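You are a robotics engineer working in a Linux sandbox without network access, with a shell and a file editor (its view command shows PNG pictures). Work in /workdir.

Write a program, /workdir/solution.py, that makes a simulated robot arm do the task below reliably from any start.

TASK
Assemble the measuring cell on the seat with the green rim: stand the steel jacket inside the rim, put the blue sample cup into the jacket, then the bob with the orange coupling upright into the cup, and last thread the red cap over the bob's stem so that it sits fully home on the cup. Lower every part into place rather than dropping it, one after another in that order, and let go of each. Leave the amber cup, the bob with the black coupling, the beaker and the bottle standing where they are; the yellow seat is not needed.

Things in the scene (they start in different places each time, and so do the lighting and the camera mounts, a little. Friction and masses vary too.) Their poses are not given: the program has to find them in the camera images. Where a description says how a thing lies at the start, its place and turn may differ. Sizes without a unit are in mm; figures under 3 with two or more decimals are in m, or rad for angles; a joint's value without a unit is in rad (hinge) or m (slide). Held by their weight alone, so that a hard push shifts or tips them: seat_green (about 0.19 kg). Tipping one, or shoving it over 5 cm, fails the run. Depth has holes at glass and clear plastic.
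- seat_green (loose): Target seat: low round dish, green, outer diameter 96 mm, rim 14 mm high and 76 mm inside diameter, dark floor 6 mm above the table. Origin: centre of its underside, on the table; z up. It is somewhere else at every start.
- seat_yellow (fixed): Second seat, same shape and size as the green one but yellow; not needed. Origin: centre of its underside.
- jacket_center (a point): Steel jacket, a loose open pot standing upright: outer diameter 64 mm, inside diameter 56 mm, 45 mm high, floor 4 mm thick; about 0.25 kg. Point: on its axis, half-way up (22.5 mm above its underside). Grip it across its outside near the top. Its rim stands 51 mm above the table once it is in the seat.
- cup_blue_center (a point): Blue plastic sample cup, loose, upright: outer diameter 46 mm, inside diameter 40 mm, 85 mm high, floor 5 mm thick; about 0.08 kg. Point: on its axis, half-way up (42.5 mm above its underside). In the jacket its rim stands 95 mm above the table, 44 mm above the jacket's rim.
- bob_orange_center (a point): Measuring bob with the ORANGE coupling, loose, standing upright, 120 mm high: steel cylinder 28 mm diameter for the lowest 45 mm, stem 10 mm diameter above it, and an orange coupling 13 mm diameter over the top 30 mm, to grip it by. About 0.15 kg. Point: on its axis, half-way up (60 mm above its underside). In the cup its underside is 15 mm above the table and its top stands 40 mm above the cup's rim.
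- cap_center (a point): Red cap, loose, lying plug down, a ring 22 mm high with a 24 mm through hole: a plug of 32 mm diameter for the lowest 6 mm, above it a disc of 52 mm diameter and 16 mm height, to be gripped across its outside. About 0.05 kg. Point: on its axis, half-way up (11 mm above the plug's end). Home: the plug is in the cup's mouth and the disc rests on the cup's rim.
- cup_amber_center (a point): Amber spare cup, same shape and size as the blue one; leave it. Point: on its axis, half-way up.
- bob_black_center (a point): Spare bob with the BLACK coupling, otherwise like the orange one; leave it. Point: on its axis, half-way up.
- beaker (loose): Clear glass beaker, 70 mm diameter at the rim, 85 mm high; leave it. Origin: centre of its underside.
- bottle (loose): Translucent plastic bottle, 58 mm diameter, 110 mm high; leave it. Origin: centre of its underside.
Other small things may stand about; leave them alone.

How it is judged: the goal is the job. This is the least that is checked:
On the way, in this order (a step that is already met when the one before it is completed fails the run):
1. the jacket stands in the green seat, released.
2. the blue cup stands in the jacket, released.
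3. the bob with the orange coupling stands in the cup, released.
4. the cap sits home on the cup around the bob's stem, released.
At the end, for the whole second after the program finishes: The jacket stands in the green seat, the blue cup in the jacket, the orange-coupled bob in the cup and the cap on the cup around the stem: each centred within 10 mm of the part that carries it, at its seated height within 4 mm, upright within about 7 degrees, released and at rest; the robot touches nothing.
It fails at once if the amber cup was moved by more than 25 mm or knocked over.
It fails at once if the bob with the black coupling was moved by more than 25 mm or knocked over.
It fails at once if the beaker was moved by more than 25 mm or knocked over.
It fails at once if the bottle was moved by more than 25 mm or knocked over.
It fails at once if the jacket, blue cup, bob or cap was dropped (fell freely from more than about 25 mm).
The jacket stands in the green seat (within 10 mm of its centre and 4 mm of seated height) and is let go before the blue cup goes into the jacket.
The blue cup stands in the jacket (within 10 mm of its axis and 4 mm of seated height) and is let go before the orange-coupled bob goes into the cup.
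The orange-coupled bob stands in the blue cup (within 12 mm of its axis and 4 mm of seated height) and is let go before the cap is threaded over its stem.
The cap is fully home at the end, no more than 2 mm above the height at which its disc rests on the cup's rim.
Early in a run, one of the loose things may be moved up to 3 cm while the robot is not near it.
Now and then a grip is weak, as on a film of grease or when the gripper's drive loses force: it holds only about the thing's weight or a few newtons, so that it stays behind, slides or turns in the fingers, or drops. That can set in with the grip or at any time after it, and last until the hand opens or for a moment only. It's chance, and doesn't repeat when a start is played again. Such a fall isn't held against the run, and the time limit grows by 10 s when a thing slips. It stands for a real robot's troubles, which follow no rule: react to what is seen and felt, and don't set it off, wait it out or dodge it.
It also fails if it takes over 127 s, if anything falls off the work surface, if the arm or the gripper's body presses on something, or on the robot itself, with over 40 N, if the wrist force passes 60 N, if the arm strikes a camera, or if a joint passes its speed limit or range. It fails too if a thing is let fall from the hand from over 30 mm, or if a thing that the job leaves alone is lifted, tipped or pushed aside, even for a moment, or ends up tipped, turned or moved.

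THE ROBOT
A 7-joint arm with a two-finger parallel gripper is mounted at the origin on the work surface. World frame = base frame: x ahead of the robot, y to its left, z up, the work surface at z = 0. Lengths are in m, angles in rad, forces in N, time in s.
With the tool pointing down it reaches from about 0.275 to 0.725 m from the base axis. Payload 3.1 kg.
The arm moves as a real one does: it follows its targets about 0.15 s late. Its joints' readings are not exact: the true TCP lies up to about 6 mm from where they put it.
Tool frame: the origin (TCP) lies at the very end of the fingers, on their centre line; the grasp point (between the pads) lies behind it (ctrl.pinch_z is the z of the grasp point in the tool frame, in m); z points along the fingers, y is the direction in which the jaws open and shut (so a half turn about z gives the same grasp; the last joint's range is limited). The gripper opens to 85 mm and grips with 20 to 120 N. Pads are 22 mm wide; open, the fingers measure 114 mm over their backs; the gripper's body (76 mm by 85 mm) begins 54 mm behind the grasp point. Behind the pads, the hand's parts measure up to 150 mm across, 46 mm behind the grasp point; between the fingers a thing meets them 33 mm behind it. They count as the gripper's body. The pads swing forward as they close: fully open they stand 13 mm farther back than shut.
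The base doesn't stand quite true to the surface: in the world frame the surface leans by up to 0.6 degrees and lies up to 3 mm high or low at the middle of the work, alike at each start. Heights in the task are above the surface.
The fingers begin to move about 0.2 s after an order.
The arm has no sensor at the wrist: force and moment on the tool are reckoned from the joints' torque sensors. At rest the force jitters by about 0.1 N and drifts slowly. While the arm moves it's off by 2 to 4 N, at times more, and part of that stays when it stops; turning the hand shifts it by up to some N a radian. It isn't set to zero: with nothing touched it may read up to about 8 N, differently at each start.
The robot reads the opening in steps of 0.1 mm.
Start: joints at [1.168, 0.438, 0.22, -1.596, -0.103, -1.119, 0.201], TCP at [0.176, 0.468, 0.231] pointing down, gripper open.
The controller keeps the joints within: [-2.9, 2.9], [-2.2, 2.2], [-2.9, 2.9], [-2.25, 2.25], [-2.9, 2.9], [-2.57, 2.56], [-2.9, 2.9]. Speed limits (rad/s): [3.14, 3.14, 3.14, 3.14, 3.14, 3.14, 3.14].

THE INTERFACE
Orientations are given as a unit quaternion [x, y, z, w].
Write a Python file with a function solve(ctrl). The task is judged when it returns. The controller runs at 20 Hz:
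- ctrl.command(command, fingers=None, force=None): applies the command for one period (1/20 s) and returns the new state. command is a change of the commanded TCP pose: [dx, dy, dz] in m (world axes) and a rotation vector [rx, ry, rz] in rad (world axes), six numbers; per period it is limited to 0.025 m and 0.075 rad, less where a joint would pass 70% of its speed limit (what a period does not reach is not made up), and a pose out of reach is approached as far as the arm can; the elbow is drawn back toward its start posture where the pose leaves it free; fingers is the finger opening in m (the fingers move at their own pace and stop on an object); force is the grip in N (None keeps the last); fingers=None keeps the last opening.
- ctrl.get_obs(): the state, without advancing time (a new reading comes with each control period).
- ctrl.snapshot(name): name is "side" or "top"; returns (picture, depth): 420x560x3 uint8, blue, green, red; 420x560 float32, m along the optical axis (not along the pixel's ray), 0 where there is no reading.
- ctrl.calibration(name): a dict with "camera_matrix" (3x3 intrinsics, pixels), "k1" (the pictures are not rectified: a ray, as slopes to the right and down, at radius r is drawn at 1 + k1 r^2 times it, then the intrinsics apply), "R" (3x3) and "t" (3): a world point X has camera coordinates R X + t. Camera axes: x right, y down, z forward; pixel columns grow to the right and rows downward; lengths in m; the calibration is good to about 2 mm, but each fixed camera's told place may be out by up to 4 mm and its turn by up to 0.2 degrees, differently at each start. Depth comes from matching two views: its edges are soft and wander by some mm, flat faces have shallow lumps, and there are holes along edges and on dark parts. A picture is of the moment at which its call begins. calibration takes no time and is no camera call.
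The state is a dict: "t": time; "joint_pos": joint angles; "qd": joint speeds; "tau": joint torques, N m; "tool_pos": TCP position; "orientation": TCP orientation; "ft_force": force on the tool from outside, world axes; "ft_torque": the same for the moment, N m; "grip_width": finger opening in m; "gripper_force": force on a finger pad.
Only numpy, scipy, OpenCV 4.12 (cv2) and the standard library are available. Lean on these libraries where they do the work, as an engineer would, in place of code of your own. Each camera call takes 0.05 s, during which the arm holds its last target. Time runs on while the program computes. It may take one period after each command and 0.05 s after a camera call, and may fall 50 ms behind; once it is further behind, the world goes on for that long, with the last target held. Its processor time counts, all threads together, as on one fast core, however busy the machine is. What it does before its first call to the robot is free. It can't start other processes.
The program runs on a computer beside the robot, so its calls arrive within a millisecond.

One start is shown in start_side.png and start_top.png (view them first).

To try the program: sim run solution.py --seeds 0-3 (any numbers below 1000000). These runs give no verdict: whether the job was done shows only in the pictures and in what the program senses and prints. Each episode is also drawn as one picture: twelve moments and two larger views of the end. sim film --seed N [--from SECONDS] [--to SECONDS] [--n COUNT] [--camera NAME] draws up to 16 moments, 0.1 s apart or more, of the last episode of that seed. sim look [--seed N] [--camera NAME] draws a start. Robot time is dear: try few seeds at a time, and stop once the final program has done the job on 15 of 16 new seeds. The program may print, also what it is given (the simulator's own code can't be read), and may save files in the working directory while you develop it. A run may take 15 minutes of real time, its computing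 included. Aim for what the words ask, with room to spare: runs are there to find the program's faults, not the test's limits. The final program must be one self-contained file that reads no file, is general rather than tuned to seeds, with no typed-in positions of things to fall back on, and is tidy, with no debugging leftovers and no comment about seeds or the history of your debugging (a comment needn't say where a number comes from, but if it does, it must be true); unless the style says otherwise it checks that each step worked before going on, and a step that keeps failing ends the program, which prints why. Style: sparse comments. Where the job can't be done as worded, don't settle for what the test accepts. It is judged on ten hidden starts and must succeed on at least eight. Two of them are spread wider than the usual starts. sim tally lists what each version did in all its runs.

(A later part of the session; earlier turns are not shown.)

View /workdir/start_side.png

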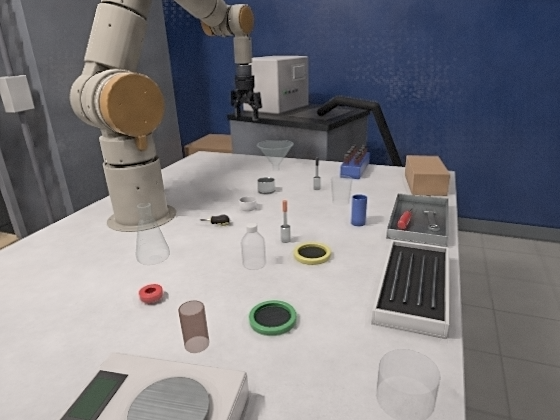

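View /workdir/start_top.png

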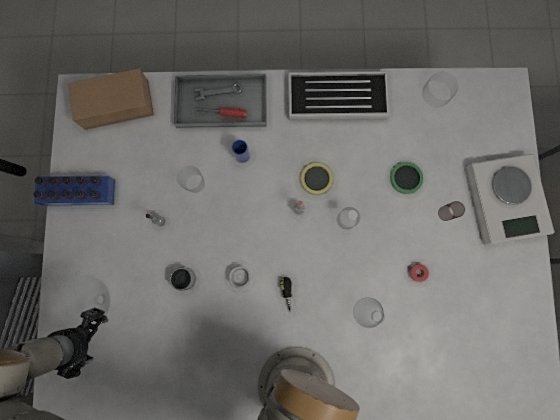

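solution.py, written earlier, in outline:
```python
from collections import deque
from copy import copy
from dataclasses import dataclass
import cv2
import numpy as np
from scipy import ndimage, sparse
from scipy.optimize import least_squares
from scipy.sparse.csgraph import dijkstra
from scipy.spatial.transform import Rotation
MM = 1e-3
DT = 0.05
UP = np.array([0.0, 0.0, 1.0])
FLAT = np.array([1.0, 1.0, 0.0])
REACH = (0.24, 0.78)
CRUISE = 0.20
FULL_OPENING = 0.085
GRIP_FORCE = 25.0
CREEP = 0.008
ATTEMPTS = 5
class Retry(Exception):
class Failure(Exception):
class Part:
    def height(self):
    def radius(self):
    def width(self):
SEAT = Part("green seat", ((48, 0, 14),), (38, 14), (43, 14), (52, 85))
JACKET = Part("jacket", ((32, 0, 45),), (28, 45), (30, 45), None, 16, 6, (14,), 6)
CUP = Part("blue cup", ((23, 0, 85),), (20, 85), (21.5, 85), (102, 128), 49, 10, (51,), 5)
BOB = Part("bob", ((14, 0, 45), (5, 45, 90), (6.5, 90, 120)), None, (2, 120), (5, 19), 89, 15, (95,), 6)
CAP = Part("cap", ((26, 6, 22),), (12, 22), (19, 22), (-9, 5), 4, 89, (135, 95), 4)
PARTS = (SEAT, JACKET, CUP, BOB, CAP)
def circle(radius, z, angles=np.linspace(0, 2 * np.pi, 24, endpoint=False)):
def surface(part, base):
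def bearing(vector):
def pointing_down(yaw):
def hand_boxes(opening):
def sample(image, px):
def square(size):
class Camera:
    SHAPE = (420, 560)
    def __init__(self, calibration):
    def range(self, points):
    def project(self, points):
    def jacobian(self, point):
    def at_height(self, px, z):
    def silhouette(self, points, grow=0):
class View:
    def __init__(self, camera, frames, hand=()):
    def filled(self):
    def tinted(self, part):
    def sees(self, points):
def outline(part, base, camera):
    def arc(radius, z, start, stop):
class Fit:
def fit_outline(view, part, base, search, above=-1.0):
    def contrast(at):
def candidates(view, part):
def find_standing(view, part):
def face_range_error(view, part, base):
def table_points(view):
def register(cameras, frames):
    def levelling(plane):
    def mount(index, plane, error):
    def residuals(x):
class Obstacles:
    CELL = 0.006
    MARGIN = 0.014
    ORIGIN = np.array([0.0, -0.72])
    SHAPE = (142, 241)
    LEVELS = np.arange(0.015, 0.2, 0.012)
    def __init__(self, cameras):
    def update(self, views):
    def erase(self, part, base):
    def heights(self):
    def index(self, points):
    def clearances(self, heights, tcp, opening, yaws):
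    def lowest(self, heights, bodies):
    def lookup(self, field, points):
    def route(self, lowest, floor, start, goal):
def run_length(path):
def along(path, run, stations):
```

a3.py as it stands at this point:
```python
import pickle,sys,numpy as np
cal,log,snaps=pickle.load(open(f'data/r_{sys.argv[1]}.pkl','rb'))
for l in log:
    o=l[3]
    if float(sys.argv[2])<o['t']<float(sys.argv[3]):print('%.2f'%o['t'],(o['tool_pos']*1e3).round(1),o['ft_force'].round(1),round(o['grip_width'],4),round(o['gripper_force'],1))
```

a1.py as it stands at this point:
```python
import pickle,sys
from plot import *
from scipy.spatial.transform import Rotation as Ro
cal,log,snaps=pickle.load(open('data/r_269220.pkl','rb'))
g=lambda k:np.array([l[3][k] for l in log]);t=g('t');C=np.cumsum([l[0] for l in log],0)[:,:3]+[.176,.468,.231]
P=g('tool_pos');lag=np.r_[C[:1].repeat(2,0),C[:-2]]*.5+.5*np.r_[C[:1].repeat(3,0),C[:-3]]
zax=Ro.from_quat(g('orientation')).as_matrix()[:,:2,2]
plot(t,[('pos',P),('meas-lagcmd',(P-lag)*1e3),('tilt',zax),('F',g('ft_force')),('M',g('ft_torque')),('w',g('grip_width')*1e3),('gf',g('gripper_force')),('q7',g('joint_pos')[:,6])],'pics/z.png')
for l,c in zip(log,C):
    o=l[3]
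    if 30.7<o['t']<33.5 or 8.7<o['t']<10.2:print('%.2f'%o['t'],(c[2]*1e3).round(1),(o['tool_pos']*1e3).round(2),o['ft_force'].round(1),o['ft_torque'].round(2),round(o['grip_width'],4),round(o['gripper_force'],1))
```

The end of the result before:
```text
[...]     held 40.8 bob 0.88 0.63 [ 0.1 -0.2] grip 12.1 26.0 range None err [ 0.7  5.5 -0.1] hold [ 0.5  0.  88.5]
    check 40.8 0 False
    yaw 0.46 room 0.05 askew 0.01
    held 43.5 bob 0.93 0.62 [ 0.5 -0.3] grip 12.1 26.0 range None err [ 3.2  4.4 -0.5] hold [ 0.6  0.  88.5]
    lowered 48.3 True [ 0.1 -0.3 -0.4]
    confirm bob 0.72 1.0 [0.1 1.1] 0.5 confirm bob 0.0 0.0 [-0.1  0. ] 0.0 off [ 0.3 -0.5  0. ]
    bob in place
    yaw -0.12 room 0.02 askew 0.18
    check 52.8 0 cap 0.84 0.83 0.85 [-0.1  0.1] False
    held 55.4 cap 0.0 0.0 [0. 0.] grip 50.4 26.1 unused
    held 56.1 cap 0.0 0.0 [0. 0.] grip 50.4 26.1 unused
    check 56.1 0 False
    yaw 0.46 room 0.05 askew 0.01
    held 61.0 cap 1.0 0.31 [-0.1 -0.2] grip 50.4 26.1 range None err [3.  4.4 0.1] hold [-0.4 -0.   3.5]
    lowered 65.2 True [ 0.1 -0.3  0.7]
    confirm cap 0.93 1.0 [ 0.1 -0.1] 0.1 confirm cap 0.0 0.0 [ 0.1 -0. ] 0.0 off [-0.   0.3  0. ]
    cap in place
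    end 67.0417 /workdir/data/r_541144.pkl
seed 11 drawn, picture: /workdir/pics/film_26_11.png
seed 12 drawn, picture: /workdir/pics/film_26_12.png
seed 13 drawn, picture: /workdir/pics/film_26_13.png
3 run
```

```bash
cd /workdir; python3 a3.py 400431 49.6 52.2; echo; python3 a3.py 536637 79 82.4 | awk 'NR%4==0'; sim film --seed 12 --from 47.5 --to 55 --n 16 --camera side
cat > a5.py <<'E'
import pickle,sys,numpy as np,cv2
from solution import Camera
cal,log,snaps=pickle.load(open(f'data/r_{sys.argv[1]}.pkl','rb'))
ims=[];last=-1
for n,o,fr in snaps:
    if float(sys.argv[2])<o['t']<float(sys.argv[3]) and (n,round(o['t']*2))!=last:
        last=(n,round(o['t']*2))
        c=Camera(cal[n]).project(np.array([float(x) for x in sys.argv[4:7]])).round().astype(int)-50
        im=cv2.resize(cv2.imdecode(fr[0],1)[c[1]:c[1]+100,c[0]:c[0]+100],None,fx=4,fy=4,interpolation=cv2.INTER_CUBIC);cv2.putText(im,'%.1f'%o['t'],(5,20),0,.6,(0,255,255));ims.append(im)
ims+=[ims[0]*0]*(-len(ims)%4)
cv2.imwrite('pics/z.png',np.vstack([np.hstack(ims[i:i+4]) for i in range(0,len(ims),4)]))
E
```

```text
49.65 [569.2 133.2 111.3] [0.8 4.1 1.6] 0.039 0.0
49.70 [569.  133.2 108.5] [0.3 3.8 2.1] 0.039 0.0
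49.75 [568.7 133.2 105.4] [0.7 3.8 1.8] 0.039 0.0
49.80 [568.5 133.2 102.3] [1.  4.1 1.3] 0.039 0.0
49.85 [568.3 133.2  99.4] [1.  3.2 0.7] 0.039 0.0
49.90 [568.2 133.2  96.9] [0.8 2.9 0.7] 0.039 0.0
49.95 [568.2 133.2  94.9] [0.9 2.9 0.7] 0.039 0.0
50.00 [568.2 133.2  93.3] [ 0.5  2.6 -0.1] 0.039 0.0
50.05 [568.3 133.3  92.4] [ 0.5  3.1 -0.5] 0.039 0.0
50.10 [568.5 133.3  91.9] [ 0.5  3.1 -0.7] 0.039 0.0
50.15 [568.7 133.3  91.7] [ 0.4  3.4 -0.8] 0.039 0.0
50.20 [568.8 133.3  91.6] [ 0.4  3.4 -0.7] 0.039 0.0
50.25 [568.8 133.3  91.6] [ 0.4  3.6 -0.7] 0.039 0.0
50.30 [568.9 133.3  91.6] [ 0.4  3.5 -0.6] 0.039 0.0
50.35 [568.9 133.4  91.6] [ 0.4  3.6 -0.6] 0.039 0.0
50.40 [568.9 133.3  91.6] [ 0.4  3.5 -0.7] 0.0332 0.0
50.45 [568.9 133.3  91.5] [ 0.3  3.5 -0.7] 0.0258 0.0
50.50 [568.8 133.3  91.5] [ 0.3  3.5 -0.7] 0.0182 0.0
50.55 [568.9 133.2  91.6] [0.2 2.1 0.8] 0.0121 25.9
50.60 [568.9 133.3  91.6] [0.1 3.6 1.7] 0.0121 26.0
50.75 [568.9 133.3  91.6] [0.3 3.4 0.2] 0.0121 25.9
50.80 [568.8 133.3  91.5] [-0.1  3.2 -0. ] 0.0126 8.4
50.85 [568.8 133.3  91.5] [ 0.2  3.2 -0.9] 0.0129 3.8
50.90 [568.8 133.3  91.5] [ 0.   3.2 -0.9] 0.0129 3.5
50.95 [568.8 133.2  91.5] [ 0.3  3.4 -0.7] 0.0129 3.4
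51.00 [568.2 132.9  91.5] [ 0.1  3.5 -0.4] 0.0129 3.3
51.05 [567.7 132.7  91.5] [-0.   3.2 -0.6] 0.0129 3.3
51.10 [567.4 132.5  91.5] [-0.1  3.1 -0.8] 0.0129 3.3
51.15 [567.3 132.5  91.5] [ 0.1  3.  -1. ] 0.0129 3.3
51.20 [567.4 132.5  91.7] [ 0.1  3.  -1. ] 0.0129 3.3
51.25 [567.5 132.5  91.8] [ 0.2  3.2 -1.1] 0.0129 3.3
51.30 [567.4 132.5  91.7] [ 0.   3.2 -0.6] 0.0129 3.3
51.35 [567.5 132.5  91.7] [-0.2  3.2 -1.2] 0.0129 3.3
51.40 [567.9 132.7  91.9] [ 0.1  3.4 -1.3] 0.0129 3.3
51.45 [568.2 132.8  92.1] [ 0.   3.4 -1.2] 0.0129 3.3
51.50 [568.6 132.9  92.2] [-0.4  3.5 -1.1] 0.0129 3.3
51.55 [569.5 133.3  92.3] [-0.3  3.5 -0.9] 0.0129 3.3
51.60 [570.2 133.6  92. ] [-0.1  3.6 -0.3] 0.0129 3.3
51.65 [570.4 133.6  91. ] [-0.2  3.6 -0.3] 0.0129 3.4
51.70 [570.3 133.6  89.7] [-0.2  3.7 -0.6] 0.0129 3.4
51.75 [570.3 133.7  88.9] [-0.2  3.5 -0.3] 0.0129 3.5
51.80 [570.4 133.8  88.4] [-0.1  3.2 -0.1] 0.0129 3.5
51.85 [570.6 133.9  88.2] [ 0.   3.  -0.1] 0.0129 3.5
51.90 [570.8 134.   88.2] [0.  3.1 0. ] 0.0129 3.4
51.95 [570.9 134.   88.2] [ 0.   3.  -0.2] 0.0129 3.4
52.00 [570.9 134.1  88.2] [ 0.1  3.  -0.1] 0.0129 3.4
52.05 [570.9 134.1  88.1] [ 0.2  3.2 -0.4] 0.0188 0.0
52.10 [570.9 134.1  88. ] [ 0.1  3.2 -0.4] 0.0259 0.0
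52.15 [570.8 134.1  87.9] [ 0.3  3.3 -0.5] 0.027 0.0

79.17 [680.5 188.2 133.9] [-1.9  1.4 -1. ] 0.0503 11.6
79.37 [680.7 188.5 131.9] [-2.2  1.6 -0.6] 0.0503 11.6
79.57 [680.4 188.1 125.4] [-2.9  1.8 -0.2] 0.0503 11.6
79.77 [680.5 187.9 118.5] [-1.5  2.  -0.6] 0.0503 11.6
79.97 [680.5 187.8 111.5] [-2.2  2.4 -0.3] 0.0503 11.6
80.17 [680.4 187.6 104.7] [-1.9  2.   0.2] 0.0503 11.6
80.37 [680.6 187.5 102. ] [-1.8  2.2 -0.5] 0.0503 11.6
80.57 [680.5 188.2 100.5] [-2.   1.6 -0.7] 0.0503 11.6
80.77 [679.9 190.   98.8] [-2.3  2.2 -0.8] 0.0503 11.6
80.97 [679.9 189.8  97.2] [-2.6  2.  -0.6] 0.0503 11.6
81.17 [679.9 189.6  95.5] [-2.9  1.6 -0.2] 0.0503 11.6
81.37 [680.  189.5  93.9] [-3.   1.6  1.2] 0.0503 11.7
81.57 [680.2 189.4  92.5] [-3.3  1.9  1.8] 0.0504 11.6
81.77 [680.1 189.2  90.8] [-3.4  1.6  1.8] 0.0504 11.6
81.97 [680.1 189.   89.2] [-3.2  1.9  2.5] 0.0504 11.6
82.17 [680.1 188.8  87.6] [-3.3  1.6  2.3] 0.0504 11.6
82.37 [680.1 188.6  87.1] [-3.6  1.8  2.2] 0.0504 11.6
picture: /workdir/pics/part_0_12.png
```

View /workdir/pics/part_0_12.png

```bash
cd /workdir; python3 a5.py 400431 37.6 70 .568 .137 .06
```

View /workdir/pics/z.png

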